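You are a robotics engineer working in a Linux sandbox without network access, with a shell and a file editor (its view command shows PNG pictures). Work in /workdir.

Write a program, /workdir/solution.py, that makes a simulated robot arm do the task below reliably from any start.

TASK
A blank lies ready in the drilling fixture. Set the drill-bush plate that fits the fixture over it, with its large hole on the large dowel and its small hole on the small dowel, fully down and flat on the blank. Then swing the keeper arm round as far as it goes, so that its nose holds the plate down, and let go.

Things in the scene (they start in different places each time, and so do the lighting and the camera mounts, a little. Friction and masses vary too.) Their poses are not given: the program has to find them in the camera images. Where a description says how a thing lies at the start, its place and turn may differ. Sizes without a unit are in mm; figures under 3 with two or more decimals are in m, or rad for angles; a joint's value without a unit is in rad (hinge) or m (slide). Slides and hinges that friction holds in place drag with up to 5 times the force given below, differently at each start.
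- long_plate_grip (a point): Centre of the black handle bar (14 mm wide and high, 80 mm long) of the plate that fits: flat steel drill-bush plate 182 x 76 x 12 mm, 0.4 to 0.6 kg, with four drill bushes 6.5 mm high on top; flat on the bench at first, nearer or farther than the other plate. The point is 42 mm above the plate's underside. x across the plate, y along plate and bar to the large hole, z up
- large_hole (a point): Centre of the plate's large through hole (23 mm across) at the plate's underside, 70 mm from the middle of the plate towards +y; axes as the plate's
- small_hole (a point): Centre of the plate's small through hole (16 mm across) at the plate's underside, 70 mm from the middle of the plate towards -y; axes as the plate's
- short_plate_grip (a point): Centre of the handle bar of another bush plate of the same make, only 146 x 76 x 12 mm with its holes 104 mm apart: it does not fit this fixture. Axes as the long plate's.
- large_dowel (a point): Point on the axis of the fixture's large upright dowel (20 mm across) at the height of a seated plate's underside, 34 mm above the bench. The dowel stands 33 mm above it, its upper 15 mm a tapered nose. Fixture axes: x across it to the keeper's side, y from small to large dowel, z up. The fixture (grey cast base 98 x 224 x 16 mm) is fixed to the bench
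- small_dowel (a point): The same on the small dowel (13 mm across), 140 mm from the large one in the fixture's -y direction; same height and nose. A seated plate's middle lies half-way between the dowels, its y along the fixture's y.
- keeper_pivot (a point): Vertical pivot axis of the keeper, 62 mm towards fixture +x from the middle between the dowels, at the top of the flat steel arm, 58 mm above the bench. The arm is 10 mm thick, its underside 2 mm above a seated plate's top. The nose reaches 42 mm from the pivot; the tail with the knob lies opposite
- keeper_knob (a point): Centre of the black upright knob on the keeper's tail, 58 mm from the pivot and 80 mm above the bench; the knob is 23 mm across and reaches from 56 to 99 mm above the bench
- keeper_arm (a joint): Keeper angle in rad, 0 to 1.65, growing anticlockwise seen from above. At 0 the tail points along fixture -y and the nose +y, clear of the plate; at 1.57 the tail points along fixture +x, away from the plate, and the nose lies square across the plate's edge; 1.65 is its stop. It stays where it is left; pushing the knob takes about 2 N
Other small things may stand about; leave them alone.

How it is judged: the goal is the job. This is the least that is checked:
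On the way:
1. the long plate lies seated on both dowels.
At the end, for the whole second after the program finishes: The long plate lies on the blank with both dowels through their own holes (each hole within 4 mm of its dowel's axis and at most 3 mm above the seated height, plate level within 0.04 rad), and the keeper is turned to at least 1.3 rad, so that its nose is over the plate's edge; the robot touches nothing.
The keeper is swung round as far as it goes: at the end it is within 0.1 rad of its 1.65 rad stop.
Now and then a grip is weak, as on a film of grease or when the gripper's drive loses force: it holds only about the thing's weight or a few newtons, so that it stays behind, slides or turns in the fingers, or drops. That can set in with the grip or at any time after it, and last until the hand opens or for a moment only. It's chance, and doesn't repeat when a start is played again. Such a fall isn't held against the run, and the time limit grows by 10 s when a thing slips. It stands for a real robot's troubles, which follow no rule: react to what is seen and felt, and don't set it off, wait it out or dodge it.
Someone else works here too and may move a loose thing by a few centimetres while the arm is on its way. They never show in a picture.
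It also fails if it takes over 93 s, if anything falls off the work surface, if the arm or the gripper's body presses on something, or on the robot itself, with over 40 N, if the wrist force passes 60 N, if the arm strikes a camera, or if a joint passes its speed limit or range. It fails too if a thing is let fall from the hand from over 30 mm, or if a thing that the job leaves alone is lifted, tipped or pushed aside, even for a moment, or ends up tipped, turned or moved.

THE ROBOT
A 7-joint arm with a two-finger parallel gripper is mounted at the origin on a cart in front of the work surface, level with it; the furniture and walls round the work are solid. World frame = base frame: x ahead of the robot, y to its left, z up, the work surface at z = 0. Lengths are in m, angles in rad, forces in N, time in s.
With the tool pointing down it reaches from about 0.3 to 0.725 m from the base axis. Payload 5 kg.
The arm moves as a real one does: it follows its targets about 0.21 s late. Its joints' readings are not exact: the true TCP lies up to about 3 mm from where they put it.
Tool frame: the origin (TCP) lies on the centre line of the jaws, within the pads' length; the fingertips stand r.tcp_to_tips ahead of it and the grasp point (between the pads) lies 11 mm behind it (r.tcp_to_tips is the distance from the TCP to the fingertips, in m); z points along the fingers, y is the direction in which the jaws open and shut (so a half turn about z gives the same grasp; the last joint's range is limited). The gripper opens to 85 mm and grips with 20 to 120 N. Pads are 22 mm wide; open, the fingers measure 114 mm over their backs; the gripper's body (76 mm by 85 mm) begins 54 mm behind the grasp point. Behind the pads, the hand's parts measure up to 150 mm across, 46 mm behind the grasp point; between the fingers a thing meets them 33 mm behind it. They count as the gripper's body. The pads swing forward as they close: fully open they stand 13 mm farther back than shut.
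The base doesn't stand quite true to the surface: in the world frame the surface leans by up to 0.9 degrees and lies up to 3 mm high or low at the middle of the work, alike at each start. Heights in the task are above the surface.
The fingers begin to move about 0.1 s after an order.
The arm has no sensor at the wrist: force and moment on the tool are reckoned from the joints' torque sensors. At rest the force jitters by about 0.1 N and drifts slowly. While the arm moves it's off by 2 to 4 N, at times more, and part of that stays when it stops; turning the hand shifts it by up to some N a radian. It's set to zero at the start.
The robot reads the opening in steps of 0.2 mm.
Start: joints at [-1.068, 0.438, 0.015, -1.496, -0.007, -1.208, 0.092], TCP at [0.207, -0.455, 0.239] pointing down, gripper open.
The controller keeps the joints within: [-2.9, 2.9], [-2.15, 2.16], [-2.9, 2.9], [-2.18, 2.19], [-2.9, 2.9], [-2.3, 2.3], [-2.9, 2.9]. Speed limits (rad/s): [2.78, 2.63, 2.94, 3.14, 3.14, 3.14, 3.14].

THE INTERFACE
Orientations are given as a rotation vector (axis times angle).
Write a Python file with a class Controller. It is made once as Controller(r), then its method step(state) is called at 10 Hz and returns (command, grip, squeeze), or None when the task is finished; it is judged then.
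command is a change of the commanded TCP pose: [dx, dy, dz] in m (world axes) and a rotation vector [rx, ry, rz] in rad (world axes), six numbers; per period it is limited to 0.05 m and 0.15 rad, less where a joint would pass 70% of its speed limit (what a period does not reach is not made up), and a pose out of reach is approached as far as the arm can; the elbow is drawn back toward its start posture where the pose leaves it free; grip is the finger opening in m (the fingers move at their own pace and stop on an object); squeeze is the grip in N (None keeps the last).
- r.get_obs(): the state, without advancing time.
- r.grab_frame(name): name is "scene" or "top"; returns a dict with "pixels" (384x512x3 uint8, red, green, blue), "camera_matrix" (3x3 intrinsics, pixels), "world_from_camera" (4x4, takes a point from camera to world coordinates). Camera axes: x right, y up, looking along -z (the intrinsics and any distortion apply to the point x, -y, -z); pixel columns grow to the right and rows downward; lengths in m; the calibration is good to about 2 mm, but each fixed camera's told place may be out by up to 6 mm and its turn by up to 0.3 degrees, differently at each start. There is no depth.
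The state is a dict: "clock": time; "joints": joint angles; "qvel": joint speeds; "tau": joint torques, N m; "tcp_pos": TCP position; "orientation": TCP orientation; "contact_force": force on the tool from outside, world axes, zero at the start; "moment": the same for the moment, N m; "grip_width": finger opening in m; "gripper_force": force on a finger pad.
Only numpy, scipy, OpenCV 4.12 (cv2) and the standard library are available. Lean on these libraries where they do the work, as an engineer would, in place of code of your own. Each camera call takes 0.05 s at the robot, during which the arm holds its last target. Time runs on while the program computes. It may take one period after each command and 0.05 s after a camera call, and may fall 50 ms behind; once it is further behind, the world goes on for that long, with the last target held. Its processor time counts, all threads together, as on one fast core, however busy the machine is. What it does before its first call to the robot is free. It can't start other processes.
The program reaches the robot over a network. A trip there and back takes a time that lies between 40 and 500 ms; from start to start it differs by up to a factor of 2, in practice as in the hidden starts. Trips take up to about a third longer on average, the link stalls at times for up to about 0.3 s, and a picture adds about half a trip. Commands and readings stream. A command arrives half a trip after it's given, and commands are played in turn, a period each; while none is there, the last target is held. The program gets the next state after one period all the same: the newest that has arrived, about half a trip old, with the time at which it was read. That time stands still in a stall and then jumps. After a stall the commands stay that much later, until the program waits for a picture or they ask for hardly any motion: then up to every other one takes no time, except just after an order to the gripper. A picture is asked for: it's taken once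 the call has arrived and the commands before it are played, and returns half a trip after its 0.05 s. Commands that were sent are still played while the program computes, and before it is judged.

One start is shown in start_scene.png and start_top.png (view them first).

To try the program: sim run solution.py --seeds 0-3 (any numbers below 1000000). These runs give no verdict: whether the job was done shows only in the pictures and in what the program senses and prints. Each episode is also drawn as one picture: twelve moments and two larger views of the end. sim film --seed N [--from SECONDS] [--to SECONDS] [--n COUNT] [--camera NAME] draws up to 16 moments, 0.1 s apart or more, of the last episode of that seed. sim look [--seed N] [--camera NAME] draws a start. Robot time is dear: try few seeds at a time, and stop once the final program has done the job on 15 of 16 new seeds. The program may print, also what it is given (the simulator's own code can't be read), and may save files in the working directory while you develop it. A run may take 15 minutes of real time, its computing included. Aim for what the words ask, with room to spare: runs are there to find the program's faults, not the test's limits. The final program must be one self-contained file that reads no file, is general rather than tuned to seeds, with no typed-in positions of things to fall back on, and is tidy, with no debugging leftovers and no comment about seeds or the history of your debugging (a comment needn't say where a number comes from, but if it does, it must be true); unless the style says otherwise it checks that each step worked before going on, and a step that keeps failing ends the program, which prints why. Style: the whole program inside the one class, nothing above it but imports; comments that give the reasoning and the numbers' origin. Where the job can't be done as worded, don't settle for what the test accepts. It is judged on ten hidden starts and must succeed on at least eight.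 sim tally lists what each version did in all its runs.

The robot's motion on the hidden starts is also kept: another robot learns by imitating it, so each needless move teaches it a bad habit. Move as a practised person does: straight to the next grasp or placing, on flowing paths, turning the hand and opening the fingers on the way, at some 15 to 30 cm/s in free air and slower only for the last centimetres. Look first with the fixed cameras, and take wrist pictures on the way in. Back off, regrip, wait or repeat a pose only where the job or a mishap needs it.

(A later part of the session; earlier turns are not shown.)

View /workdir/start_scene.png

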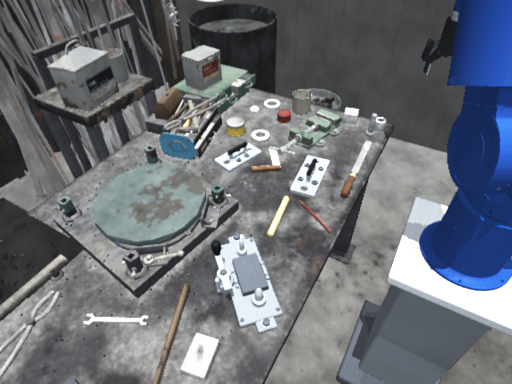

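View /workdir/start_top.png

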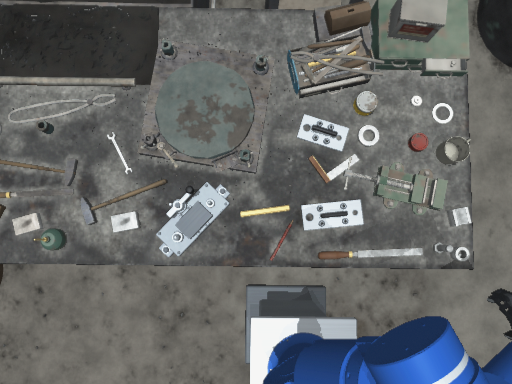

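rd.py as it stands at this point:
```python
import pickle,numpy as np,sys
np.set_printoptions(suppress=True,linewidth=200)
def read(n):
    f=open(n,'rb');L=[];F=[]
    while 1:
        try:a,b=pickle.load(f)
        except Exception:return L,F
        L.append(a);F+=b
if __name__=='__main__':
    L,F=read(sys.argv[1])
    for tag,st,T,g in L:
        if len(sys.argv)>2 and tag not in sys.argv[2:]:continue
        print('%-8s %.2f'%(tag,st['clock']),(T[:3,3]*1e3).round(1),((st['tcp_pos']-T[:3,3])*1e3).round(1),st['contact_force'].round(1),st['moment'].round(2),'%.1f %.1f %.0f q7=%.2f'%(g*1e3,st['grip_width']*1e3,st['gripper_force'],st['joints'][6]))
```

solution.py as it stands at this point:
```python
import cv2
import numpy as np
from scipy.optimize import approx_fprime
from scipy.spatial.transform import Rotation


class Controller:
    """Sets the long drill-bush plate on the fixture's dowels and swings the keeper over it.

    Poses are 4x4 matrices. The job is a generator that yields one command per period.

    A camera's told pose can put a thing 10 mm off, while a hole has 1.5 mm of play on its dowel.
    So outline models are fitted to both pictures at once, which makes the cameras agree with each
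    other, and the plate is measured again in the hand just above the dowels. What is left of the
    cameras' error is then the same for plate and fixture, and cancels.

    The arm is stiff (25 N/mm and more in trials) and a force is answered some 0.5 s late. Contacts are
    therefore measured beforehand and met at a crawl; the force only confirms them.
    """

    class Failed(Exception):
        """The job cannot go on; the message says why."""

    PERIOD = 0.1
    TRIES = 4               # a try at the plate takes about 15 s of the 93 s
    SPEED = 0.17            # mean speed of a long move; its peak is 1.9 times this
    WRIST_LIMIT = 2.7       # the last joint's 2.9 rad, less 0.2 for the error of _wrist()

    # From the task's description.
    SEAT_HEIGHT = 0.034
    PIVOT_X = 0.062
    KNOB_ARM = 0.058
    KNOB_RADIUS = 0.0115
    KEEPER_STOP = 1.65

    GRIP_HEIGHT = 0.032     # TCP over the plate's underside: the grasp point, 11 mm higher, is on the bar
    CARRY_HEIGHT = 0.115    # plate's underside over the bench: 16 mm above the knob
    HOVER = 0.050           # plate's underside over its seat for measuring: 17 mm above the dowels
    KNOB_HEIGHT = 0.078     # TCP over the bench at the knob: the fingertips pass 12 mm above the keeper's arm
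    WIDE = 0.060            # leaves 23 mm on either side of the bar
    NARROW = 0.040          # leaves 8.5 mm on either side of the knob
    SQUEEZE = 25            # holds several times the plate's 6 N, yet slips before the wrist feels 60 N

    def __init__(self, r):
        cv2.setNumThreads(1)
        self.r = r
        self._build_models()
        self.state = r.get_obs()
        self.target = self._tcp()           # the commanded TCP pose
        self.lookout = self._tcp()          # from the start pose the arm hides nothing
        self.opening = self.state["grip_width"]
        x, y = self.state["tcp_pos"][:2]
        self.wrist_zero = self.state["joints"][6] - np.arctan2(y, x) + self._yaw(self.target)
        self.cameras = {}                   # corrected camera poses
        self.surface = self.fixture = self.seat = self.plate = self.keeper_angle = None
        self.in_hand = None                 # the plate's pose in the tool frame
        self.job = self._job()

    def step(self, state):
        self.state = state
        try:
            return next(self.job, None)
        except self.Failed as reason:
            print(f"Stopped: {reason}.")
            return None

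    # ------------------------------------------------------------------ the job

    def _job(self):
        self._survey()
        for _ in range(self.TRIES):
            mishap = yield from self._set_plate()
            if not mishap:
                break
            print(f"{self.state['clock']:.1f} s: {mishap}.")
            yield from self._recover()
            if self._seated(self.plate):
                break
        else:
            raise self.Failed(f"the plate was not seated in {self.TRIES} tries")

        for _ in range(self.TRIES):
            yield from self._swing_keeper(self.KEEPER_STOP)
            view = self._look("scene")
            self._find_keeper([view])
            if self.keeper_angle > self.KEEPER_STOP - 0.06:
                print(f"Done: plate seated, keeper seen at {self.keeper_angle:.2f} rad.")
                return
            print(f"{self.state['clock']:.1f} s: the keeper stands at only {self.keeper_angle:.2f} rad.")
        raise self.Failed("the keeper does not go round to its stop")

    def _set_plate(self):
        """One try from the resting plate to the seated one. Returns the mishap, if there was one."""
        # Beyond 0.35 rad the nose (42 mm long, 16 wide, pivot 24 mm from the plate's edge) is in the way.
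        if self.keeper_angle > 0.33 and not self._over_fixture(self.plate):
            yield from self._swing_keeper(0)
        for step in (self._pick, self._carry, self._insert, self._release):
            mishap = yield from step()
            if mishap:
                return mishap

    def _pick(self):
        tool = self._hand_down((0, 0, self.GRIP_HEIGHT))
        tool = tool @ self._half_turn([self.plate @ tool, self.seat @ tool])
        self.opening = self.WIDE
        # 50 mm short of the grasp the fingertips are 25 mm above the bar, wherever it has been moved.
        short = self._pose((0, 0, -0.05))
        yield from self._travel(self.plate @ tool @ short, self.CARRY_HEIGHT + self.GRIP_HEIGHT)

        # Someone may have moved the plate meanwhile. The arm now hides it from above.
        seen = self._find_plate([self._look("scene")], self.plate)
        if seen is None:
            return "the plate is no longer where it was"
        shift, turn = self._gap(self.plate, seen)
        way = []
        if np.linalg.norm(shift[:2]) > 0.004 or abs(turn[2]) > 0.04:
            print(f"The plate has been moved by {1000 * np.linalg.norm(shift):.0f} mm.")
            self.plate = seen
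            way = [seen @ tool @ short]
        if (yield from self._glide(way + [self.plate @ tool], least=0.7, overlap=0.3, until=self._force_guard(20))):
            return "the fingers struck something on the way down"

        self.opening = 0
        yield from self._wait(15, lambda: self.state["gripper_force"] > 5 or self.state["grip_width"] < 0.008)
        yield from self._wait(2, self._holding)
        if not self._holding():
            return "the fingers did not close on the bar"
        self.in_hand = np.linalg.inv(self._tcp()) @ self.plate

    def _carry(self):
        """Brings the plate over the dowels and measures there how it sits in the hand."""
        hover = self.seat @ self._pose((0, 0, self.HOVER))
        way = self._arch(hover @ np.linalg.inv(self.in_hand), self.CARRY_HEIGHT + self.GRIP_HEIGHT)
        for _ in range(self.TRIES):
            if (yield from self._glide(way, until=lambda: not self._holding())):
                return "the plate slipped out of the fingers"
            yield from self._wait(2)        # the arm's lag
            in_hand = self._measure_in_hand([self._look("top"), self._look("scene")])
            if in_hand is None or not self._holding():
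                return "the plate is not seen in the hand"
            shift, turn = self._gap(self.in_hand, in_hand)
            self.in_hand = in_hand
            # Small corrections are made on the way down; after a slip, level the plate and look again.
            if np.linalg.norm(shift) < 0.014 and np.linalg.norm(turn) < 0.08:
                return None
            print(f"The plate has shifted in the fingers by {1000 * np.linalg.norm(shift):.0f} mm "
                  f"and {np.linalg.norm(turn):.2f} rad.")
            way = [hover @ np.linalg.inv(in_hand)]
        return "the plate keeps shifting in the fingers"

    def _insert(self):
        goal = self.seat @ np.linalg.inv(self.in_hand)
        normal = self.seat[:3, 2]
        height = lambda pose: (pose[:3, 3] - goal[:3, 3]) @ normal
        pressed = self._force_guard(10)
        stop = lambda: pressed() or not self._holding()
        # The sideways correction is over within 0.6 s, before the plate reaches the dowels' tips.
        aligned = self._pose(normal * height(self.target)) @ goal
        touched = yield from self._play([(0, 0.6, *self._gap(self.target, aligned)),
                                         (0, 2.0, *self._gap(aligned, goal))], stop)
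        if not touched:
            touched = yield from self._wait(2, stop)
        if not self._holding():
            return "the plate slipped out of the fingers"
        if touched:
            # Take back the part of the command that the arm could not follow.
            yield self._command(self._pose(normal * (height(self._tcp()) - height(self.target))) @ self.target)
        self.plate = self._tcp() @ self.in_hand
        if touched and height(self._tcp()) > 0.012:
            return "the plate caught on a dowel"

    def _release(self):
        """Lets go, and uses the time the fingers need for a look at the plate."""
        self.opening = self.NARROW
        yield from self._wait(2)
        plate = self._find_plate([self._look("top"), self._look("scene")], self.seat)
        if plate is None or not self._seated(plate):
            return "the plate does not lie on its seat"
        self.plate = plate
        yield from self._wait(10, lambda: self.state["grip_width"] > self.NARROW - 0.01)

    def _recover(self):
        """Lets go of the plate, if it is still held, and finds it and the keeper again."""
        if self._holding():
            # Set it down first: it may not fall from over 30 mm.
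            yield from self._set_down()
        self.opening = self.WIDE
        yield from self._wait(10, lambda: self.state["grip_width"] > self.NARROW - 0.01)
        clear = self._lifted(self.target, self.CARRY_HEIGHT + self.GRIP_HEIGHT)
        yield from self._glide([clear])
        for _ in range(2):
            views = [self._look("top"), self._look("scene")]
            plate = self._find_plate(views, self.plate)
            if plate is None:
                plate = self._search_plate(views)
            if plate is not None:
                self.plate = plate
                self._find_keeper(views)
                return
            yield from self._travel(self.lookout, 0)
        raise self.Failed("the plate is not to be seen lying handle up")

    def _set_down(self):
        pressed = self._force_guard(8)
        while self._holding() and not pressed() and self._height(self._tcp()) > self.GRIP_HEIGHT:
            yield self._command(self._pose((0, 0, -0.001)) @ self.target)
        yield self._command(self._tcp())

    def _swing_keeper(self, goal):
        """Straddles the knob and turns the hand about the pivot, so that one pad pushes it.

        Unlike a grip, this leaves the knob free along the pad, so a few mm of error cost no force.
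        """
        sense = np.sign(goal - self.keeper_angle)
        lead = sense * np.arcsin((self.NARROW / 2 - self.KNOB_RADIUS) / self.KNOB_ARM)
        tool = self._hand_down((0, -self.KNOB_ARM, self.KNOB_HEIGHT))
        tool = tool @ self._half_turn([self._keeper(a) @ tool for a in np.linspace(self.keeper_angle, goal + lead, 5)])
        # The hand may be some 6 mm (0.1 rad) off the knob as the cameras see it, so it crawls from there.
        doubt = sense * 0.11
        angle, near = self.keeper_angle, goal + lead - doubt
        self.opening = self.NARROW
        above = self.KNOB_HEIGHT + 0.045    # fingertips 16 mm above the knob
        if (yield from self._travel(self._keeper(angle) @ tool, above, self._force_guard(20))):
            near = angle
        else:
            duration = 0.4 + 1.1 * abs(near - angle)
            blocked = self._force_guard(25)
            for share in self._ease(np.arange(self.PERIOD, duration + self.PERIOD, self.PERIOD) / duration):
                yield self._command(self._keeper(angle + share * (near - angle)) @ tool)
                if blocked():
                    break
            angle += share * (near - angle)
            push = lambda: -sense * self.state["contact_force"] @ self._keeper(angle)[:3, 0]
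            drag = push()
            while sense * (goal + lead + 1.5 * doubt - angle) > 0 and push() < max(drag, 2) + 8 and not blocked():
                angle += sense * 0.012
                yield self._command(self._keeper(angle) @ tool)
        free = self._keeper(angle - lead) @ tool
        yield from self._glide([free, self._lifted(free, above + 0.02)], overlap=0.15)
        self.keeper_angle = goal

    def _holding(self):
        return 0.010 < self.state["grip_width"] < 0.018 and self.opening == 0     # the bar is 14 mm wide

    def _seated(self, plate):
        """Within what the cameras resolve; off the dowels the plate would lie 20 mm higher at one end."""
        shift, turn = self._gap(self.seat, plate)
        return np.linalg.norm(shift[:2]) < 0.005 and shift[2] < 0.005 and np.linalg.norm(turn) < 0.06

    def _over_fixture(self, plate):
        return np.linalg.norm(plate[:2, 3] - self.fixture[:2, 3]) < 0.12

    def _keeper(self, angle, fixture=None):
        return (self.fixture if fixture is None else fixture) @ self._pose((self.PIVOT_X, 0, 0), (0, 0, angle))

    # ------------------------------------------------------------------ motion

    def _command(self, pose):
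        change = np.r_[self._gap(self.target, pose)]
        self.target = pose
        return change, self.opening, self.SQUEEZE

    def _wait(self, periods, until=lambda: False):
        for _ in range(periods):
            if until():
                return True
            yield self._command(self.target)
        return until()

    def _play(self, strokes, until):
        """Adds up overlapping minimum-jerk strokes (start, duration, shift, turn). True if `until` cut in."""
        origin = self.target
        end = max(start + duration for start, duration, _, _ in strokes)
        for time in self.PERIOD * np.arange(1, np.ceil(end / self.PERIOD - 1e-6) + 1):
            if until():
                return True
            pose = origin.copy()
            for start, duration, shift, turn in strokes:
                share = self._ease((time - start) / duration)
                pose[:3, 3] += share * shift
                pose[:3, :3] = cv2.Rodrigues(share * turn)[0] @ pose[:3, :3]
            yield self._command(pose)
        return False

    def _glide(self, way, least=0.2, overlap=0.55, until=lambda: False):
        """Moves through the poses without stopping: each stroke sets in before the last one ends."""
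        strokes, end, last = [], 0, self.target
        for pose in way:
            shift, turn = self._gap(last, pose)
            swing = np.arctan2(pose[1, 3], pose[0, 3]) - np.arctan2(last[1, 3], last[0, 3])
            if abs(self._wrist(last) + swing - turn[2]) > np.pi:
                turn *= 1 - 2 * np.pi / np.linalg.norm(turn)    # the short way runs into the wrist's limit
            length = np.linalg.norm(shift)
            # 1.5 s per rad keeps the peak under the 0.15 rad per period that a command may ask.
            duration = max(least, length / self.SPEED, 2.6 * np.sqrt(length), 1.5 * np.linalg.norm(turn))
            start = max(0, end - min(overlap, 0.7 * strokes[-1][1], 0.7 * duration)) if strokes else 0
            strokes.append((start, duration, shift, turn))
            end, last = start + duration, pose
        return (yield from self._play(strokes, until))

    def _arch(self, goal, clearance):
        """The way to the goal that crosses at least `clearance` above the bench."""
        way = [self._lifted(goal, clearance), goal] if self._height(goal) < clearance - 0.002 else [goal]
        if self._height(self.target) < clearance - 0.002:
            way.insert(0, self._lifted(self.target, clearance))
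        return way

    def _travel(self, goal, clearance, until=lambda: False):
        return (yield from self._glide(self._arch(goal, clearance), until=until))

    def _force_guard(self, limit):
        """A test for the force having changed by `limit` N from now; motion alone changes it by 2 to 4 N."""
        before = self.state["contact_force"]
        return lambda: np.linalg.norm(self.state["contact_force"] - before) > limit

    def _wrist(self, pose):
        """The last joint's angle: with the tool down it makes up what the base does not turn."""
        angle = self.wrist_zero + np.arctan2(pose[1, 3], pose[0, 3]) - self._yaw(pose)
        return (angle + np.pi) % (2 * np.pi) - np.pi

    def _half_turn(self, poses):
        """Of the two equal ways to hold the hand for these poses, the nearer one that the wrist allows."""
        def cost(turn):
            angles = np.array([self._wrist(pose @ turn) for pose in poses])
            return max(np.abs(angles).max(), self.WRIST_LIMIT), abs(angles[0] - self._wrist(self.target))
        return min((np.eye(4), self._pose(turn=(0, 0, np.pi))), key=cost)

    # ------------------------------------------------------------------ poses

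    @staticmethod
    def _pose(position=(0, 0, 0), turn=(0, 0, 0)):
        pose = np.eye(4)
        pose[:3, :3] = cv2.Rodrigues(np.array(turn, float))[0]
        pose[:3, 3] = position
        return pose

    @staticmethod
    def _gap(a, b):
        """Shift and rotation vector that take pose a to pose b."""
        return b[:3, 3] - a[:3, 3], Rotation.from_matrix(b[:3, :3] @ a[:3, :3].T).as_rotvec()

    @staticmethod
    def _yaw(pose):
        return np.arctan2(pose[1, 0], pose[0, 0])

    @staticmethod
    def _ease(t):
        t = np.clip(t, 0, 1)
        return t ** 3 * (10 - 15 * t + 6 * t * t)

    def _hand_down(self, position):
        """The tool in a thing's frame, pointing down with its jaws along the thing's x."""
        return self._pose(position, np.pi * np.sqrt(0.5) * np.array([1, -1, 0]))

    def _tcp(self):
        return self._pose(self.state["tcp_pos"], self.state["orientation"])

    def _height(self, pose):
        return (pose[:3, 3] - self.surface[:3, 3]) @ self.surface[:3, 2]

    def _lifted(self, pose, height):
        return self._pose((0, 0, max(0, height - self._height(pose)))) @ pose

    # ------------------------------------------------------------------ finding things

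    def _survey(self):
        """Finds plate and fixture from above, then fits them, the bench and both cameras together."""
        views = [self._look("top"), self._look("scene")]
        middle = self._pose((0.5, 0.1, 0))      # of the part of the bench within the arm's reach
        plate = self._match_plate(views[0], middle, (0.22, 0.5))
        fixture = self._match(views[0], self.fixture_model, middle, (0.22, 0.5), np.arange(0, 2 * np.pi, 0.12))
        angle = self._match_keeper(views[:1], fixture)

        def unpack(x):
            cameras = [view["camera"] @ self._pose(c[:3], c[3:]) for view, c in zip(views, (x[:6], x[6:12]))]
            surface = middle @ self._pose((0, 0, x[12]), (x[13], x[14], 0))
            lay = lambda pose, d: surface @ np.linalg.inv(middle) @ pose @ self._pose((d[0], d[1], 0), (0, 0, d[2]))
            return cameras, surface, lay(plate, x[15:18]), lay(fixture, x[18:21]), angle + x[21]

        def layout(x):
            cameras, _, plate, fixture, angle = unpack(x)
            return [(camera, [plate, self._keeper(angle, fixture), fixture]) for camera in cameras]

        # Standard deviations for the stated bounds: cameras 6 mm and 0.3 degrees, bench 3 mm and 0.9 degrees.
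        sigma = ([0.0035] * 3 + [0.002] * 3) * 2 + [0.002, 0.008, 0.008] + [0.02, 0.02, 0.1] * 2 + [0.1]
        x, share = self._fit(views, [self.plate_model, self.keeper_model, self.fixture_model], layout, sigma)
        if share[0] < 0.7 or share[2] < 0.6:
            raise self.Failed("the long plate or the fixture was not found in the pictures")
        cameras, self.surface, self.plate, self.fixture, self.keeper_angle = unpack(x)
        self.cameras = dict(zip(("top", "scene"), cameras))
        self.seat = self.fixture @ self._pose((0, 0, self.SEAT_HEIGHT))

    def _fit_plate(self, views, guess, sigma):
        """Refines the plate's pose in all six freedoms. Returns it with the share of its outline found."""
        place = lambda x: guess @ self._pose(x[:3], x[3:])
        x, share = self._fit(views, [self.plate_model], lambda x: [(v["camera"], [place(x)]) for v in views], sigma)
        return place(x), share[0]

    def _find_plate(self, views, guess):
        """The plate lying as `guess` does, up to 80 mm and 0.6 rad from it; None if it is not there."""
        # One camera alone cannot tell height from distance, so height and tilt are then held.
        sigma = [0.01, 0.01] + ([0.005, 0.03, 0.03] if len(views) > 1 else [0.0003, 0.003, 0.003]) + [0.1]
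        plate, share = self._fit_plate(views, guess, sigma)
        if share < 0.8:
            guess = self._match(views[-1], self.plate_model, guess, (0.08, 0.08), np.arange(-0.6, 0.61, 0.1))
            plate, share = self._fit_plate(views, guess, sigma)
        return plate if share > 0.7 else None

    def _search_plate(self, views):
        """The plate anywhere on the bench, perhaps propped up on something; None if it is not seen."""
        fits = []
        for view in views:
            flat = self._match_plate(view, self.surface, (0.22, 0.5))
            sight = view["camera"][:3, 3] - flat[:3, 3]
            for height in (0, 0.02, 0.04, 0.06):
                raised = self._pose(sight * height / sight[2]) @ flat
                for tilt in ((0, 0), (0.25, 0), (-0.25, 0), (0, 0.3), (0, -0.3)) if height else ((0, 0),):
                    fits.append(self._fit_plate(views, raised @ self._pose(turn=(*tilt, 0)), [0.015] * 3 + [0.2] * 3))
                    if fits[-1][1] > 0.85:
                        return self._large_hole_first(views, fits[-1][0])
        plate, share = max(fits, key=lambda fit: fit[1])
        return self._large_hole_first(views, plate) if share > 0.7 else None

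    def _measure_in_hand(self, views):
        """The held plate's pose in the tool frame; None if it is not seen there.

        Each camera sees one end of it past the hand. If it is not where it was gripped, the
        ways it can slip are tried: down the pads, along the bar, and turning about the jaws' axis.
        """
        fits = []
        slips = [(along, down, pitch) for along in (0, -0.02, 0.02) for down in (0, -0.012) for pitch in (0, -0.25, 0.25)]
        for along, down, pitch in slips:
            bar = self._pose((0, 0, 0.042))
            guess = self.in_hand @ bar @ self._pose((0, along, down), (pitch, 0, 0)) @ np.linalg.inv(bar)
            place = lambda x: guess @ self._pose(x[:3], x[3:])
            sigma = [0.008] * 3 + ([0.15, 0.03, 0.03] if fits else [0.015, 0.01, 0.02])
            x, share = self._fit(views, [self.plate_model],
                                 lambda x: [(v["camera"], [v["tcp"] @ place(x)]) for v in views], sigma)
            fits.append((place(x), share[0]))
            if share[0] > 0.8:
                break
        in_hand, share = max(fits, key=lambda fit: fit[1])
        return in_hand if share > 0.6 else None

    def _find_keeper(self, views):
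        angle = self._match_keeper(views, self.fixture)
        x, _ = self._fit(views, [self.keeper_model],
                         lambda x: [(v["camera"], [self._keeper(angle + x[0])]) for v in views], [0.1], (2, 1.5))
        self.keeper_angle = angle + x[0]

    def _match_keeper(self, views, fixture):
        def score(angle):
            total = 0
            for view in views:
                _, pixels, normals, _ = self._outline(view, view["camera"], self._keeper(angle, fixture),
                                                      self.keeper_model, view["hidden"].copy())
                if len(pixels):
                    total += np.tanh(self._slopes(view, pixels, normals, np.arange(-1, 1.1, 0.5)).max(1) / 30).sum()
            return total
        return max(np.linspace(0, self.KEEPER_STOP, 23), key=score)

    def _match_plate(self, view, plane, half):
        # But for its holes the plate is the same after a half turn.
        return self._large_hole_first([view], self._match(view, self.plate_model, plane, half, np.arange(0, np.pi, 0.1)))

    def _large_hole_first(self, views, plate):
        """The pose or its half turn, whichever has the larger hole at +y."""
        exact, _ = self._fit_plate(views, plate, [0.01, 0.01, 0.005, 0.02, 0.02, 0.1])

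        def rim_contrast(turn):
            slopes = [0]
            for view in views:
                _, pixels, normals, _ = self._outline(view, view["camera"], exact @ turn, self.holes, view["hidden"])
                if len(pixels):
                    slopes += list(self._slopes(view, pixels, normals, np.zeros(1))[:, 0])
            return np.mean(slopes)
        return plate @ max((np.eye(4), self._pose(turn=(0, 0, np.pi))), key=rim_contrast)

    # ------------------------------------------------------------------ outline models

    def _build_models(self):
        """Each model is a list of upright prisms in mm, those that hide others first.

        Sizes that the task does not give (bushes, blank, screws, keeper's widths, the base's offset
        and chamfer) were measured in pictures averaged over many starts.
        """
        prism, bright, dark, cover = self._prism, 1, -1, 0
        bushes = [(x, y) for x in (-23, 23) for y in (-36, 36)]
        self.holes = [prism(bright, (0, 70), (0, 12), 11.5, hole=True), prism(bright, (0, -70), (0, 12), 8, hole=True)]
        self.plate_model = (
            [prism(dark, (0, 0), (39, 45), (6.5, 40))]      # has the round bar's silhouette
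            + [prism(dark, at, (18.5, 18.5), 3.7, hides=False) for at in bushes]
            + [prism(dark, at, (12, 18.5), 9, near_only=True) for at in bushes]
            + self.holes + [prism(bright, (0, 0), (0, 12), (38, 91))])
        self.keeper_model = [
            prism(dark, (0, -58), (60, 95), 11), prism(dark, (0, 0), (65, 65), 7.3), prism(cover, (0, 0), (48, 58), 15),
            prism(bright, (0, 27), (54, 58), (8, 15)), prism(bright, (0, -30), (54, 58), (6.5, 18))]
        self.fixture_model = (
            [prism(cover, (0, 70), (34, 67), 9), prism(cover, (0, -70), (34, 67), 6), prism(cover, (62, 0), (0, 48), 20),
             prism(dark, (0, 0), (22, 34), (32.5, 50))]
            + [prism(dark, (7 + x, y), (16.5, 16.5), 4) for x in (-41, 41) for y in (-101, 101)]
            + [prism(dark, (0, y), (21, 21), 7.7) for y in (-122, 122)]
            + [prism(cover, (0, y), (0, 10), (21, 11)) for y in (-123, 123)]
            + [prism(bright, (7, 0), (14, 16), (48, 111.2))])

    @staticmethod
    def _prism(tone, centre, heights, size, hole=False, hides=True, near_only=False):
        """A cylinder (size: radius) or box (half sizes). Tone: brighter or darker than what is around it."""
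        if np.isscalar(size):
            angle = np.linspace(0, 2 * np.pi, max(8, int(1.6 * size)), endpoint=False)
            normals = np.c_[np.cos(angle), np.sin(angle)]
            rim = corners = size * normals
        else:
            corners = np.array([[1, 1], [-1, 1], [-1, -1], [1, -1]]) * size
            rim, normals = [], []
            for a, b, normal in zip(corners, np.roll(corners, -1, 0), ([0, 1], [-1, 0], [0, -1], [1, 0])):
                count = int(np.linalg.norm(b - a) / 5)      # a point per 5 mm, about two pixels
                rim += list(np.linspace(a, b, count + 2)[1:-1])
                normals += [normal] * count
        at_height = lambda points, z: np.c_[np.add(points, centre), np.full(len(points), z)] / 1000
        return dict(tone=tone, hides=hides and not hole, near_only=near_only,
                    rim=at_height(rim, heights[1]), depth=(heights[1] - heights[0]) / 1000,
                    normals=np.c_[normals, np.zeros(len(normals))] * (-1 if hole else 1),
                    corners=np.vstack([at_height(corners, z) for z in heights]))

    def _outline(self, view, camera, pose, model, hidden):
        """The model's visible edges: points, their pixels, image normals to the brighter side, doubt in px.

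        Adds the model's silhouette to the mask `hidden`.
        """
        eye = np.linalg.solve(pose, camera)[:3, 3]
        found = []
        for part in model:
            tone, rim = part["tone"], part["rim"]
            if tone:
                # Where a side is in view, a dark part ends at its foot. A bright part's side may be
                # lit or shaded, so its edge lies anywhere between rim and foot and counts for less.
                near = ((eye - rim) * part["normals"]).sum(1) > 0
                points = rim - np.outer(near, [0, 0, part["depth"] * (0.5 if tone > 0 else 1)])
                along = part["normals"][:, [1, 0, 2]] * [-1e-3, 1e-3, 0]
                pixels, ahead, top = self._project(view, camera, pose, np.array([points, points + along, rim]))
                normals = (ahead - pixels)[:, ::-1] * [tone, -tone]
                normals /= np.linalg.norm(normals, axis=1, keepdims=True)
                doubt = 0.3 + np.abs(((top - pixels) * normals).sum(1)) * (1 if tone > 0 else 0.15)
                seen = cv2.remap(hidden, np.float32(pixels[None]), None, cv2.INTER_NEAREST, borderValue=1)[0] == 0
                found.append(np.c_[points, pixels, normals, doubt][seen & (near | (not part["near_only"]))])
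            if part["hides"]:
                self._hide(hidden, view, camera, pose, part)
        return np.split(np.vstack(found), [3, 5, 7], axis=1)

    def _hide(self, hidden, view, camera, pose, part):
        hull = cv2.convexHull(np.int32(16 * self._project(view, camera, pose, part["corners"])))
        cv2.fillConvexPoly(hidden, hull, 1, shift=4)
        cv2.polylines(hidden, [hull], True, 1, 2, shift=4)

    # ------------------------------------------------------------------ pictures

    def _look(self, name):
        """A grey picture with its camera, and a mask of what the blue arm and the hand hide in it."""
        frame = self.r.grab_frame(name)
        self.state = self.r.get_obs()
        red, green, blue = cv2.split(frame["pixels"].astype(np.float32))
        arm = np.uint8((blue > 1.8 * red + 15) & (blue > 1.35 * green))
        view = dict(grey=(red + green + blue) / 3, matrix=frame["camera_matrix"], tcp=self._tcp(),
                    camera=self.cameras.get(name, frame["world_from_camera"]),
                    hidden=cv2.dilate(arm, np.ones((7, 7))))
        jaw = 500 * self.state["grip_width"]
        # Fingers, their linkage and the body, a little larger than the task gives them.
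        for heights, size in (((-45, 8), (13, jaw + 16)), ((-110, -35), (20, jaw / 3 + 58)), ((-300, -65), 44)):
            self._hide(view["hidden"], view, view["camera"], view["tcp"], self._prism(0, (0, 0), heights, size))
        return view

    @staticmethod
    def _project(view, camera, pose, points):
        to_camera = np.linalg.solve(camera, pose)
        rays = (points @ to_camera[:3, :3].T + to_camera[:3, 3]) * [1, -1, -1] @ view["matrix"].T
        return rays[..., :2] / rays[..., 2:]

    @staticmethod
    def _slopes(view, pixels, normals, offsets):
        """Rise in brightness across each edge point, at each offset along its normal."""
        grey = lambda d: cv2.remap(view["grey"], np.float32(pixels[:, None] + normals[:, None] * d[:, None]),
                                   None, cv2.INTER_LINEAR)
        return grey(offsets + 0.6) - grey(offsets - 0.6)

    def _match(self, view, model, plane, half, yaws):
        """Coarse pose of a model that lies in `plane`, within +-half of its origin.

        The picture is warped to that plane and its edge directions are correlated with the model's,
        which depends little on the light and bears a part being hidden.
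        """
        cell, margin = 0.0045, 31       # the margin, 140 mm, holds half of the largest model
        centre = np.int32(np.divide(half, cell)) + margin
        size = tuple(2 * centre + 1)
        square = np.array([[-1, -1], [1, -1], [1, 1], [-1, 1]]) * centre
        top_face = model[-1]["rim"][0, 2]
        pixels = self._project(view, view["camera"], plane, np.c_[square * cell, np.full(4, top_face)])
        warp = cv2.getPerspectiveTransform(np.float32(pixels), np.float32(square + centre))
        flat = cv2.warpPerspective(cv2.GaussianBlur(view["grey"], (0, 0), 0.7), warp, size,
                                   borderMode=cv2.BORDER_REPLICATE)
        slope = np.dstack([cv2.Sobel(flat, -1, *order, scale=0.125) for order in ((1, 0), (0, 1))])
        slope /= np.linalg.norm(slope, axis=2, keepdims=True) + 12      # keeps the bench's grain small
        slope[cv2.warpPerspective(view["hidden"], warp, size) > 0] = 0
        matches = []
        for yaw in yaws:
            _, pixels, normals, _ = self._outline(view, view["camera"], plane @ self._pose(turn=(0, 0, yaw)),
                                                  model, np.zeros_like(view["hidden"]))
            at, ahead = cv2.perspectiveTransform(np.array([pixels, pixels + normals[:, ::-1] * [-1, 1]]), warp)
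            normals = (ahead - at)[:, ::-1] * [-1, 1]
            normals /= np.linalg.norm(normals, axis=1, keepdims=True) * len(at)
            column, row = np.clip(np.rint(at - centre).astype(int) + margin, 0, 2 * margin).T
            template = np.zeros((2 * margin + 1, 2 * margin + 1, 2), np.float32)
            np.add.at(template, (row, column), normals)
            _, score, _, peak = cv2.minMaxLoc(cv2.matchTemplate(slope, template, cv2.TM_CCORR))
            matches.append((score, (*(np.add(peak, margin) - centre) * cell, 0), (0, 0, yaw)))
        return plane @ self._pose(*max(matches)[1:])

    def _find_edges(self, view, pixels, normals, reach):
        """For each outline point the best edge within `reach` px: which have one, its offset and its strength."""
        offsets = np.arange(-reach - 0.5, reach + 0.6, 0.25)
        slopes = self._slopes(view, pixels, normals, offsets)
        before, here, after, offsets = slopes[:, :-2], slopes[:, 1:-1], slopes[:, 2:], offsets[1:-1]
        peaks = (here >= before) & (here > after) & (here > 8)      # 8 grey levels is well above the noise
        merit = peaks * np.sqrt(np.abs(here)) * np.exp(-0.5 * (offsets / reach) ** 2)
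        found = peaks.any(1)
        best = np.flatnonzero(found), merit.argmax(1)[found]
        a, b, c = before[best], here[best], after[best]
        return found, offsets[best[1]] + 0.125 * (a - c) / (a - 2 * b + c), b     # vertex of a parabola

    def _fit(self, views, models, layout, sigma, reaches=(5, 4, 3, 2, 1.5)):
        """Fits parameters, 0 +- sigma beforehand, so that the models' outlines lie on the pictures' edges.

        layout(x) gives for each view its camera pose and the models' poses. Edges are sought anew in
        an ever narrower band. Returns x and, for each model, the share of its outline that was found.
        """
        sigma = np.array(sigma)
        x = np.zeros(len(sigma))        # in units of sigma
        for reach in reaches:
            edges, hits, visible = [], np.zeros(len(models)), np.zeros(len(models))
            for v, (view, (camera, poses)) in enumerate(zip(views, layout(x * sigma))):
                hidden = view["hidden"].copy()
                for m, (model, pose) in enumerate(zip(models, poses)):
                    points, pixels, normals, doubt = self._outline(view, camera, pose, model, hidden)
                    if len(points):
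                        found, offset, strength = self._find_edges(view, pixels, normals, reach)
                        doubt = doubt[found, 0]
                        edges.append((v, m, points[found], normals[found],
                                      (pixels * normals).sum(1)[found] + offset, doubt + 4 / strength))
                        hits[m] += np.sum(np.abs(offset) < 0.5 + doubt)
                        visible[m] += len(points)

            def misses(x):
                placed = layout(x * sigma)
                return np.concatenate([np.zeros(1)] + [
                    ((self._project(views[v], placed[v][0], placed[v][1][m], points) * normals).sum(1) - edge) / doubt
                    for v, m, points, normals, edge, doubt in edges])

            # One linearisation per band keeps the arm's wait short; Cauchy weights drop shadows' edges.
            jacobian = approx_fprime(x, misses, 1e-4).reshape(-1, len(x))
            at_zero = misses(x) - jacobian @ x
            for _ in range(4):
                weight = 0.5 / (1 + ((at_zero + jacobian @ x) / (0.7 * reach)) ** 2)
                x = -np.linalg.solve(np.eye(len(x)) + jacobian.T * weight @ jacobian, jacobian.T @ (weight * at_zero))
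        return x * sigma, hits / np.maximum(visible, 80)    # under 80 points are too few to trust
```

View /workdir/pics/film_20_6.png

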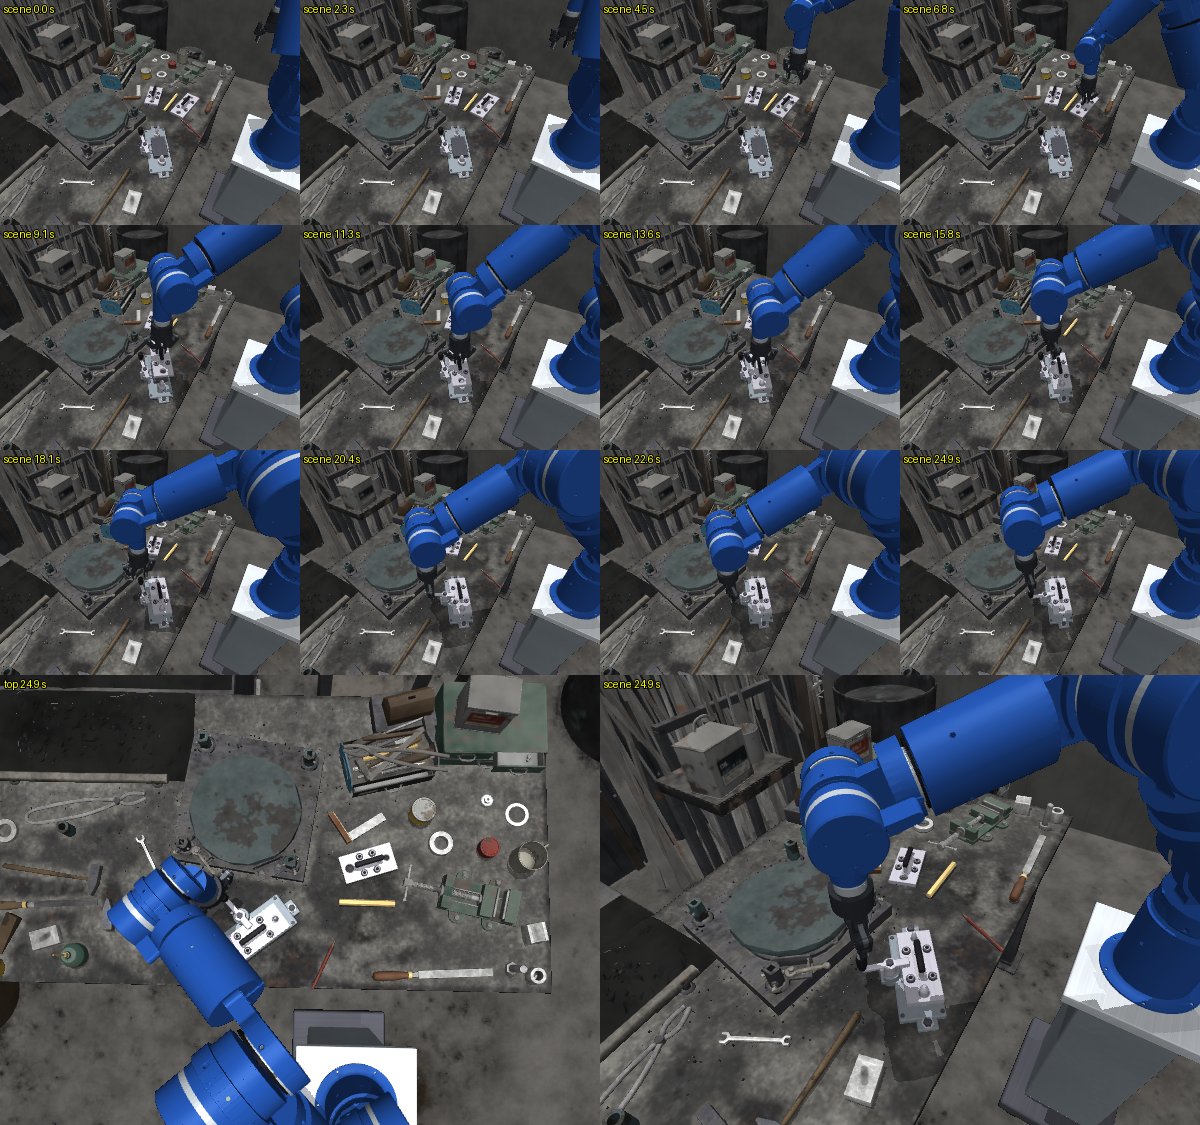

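```bash
cd /workdir; sim film --seed 6 --from 19.8 --to 23.2 --n 6 --camera scene; cat > t6.py <<'E'
import solution,sys,numpy as np,cv2,glob
from rd import read
np.set_printoptions(suppress=True,linewidth=200)
def ctl(fr):
    c=solution.Controller.__new__(solution.Controller);c._build_models();c.__dict__.update(fr[4]);c.state=fr[3];return c
def vw(fr,c=None):
    v=dict(fr[2]);v['grey']=v['grey'].astype('f4')
    if c:v['camera']=c.cameras[fr[1]]
    return v
def draw(c,v,items,T,r=55,z=6):
    im=cv2.cvtColor(np.clip(v['grey'],0,255).astype('u1'),cv2.COLOR_GRAY2BGR);im[v['hidden']>0,0]=130
    u=c._project(v,v['camera'],T,np.zeros((1,3)))[0].round().astype(int)
    im=cv2.warpAffine(im,np.array([[z,0,-z*(u[0]-r)],[0,z,-z*(u[1]-r)]],float),(2*r*z,2*r*z),flags=cv2.INTER_CUBIC)
    h=v['hidden'].copy()
    for Q,m in items:
        for p in c._outline(v,v['camera'],Q,m,h)[1]: cv2.circle(im,tuple(((p-u+r)*z).round().astype(int)),1,(0,0,255),-1)
    return im
if __name__=='__main__':
    L,F=read('logs/r95784.pkl');print([(f[0],f[1]) for f in F]);c=ctl(F[-1]);c0=ctl(F[2])
    a=[draw(c,vw(F[-1]),[(c._keeper(1.65),c.keeper_model),(c.seat,c.plate_model),(c.fixture,c.fixture_model)],c.seat)]
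    a+=[draw(c,vw(F[1],c),[(c._keeper(c0.keeper_angle),c.keeper_model),(c.fixture,c.fixture_model)],c.seat)]
    a+=[draw(c,vw(F[-3]),[(c.seat,c.plate_model),(c.fixture,c.fixture_model)],c.seat)]
    cv2.imwrite('pics/a.png',np.hstack(a))
E
python3 t6.py
```

View /workdir/pics/a.png

```text
picture: /workdir/pics/part_1_6.png
[('start', 'top'), ('start', 'scene'), ('pick', 'scene'), ('carry', 'top'), ('carry', 'scene'), ('release', 'top'), ('release', 'scene'), ('swing_keeper', 'scene')]
```

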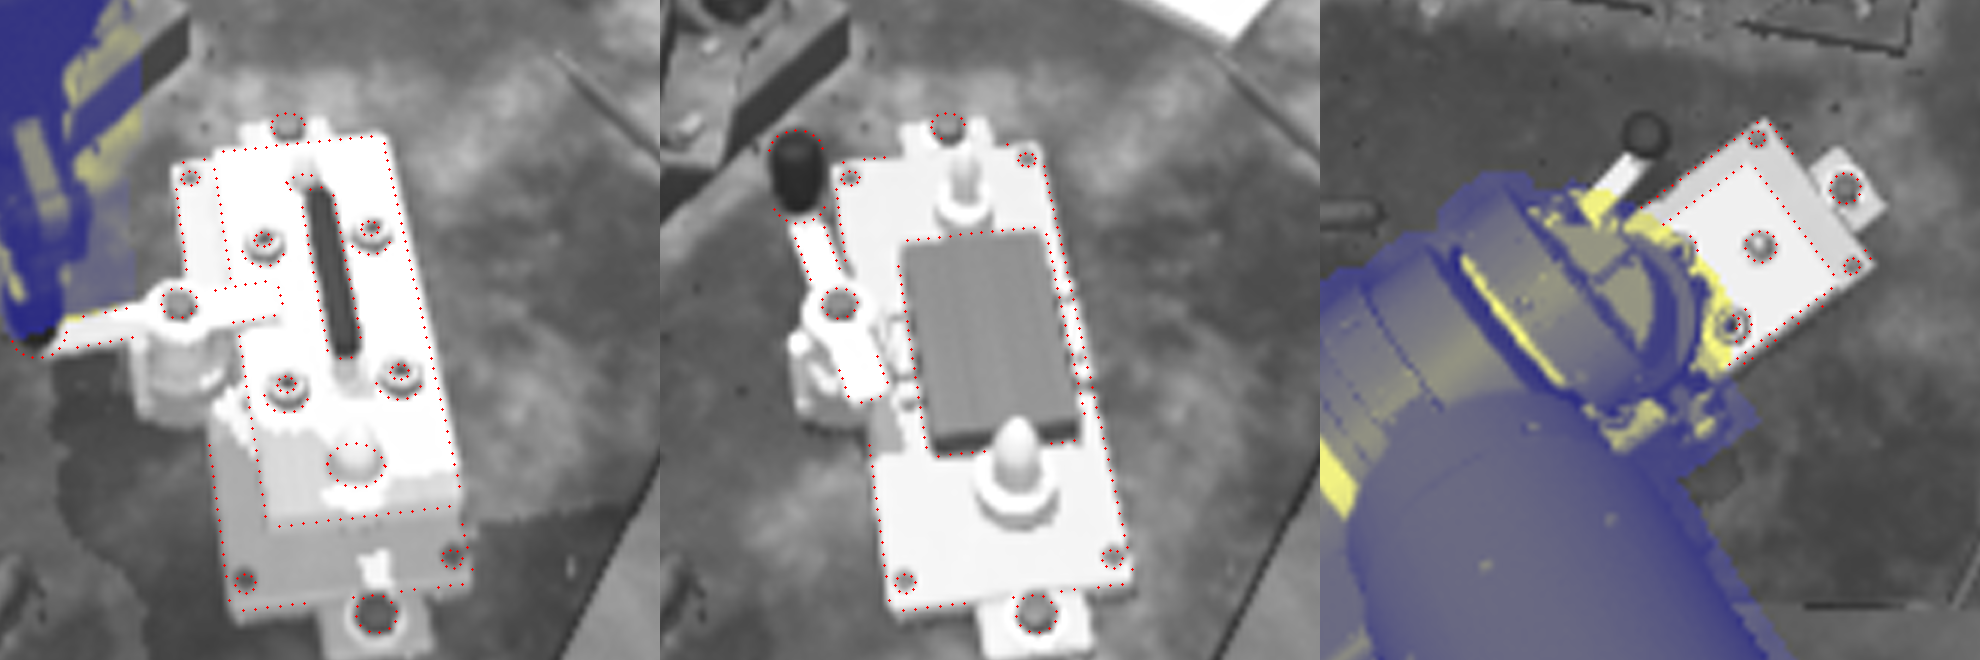

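```bash
cd /workdir; python3 - <<'E'
s=open('solution.py').read()
s=s.replace("""        tool = tool @ self._half_turn([self.plate @ tool, self.seat @ tool])
""","""        tool = tool @ self._half_turn([self.plate @ tool, self.seat @ tool], self.KEEPER_STOP)
""")
s=s.replace("""        tool = tool @ self._half_turn([self._keeper(a) @ tool for a in np.linspace(self.keeper_angle, goal + lead, 5)])
""","""        tool = tool @ self._half_turn([self._keeper(self.keeper_angle) @ tool], goal + 2 * lead - self.keeper_angle)
""")
a=s.index("    def _half_turn");b=s.index("    # ------------------------------------------------------------------ poses")
s=s[:a]+'''    def _half_turn(self, poses, swing):
        """Of the two equal ways to hold the hand for these poses, the nearer one that the wrist allows.

        If it can be had, the wrist is left room to turn the hand by `swing` from the last pose.
        """
        def cost(turn):
            angles = np.array([self._wrist(pose @ turn) for pose in poses])
            return (max(*np.abs(angles), self.WRIST_LIMIT), max(abs(angles[-1] - swing), self.WRIST_LIMIT),
                    abs(self._gap(self.target, poses[0] @ turn)[1][2]))
        return min((np.eye(4), self._pose(turn=(0, 0, np.pi))), key=cost)

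'''+s[b:]
s=s.replace("goal = self.seat @ np.linalg.inv(self.in_hand)","goal = self.seat @ self._pose((0, 0, 0.005)) @ np.linalg.inv(self.in_hand)")
s=s.replace("""        self.opening = 0
""","""        # The pads swing forward as they close; rising a little keeps them from pressing the plate down.
        self.opening = 0
        yield from self._play([(0.1, 0.3, self.plate[:3, 2] * 0.002, np.zeros(3))])
""").replace("def _play(self, strokes, until):","def _play(self, strokes, until=lambda: False):")
s=s.replace("self.in_hand = np.linalg.inv(self._tcp()) @ self.plate","self.in_hand = np.linalg.inv(tool)")
open('solution.py','w').write(s)
x=s.replace("""            while sense * (goal + lead + 1.5 * doubt - angle) > 0 and push() < max(drag, 2) + 8 and not blocked():
                angle += sense * 0.012
                yield self._command(self._keeper(angle) @ tool)
""","""            while angle<2.1 and not blocked():
                for _ in range(5):
                    angle += sense * 0.012
                    yield self._command(self._keeper(angle) @ tool)
                yield from self._wait(4)
                self._find_keeper([self._look('scene')]);print('hand',round(angle-lead,3),'keeper',round(self.keeper_angle,3),'push',push().round(1),self.state['contact_force'].round(1),self.state['gripper_force'],self.state['grip_width'])
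""").replace("goal + lead - doubt","goal + lead - .2")
open('solx.py','w').write(x)
open('dbgx.py','w').write(open('dbg.py').read().replace('import solution','import solx as solution'))
E
sim run dbgx.py --seeds 7-7
```

```text
seed 7: ran (28.01 s, 0.55 s of it while the program computed)
  peaks (forces smoothed over 0.04 s; joint_speed as a share of its limit): {'wrist_N': 40.73, 'joint_speed': 0.34}
  printed:
    logs/r47078.pkl
    0.5 start _survey [-0.3 -2.9  4.2 -1.5 -0.1 14.6 -1.   3.7 18.1  9.3] [0.99 0.96 0.96]
    5.4 pick _find_plate [ 0.1  0.9  0.   0.1  0.4 -1.8] [0.96]
    10.2 carry _measure_in_hand [  0.1  -0.1  -1.4  -3.7   3.  -12.3] [0.85]
    13.5 release _find_plate [-0.3 -0.4  2.5  1.5 10.9  6.3] [0.85]
    18.0 swing_keeper _find_keeper [5.6] [0.32]
    hand 1.51 keeper 1.431 push 5.3 [ 6.8 -1.2 -4.4] 3.95693197104265 0.040095
    19.3 swing_keeper _find_keeper [-50.3] [0.24]
    hand 1.57 keeper 1.45 push 7.9 [ 9.3 -2.  -5.2] 4.407056384661701 0.040095
    20.5 swing_keeper _find_keeper [28.6] [0.28]
    hand 1.63 keeper 1.529 push 8.0 [11.2  0.3 -2.7] 4.759662475262303 0.040095
    21.8 swing_keeper _find_keeper [-35.6] [0.28]
    hand 1.69 keeper 0.189 push 5.3 [ 6.9 -0.   0.9] 3.872984698828077 0.040095
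    23.0 swing_keeper _find_keeper [29.1] [0.34]
    hand 1.75 keeper 0.104 push 11.7 [13.6 -1.1 -6.6] 6.781276926049031 0.040095
    24.3 swing_keeper _find_keeper [28.4] [0.34]
    hand 1.81 keeper 0.103 push 20.2 [ 16.  -12.6 -13.4] 11.618249084567651 0.040095
    25.5 swing_keeper _find_keeper [29.6] [0.35]
    hand 1.87 keeper 0.105 push 30.2 [ 21.4 -23.5 -17.2] 16.100780367851257 0.040095
    26.6 swing_keeper _find_keeper [-30.1] [0.45]
    Done: plate seated, keeper seen at 1.62 rad.
seed 7 drawn, picture: /workdir/pics/film_21_7.png
1 run
```

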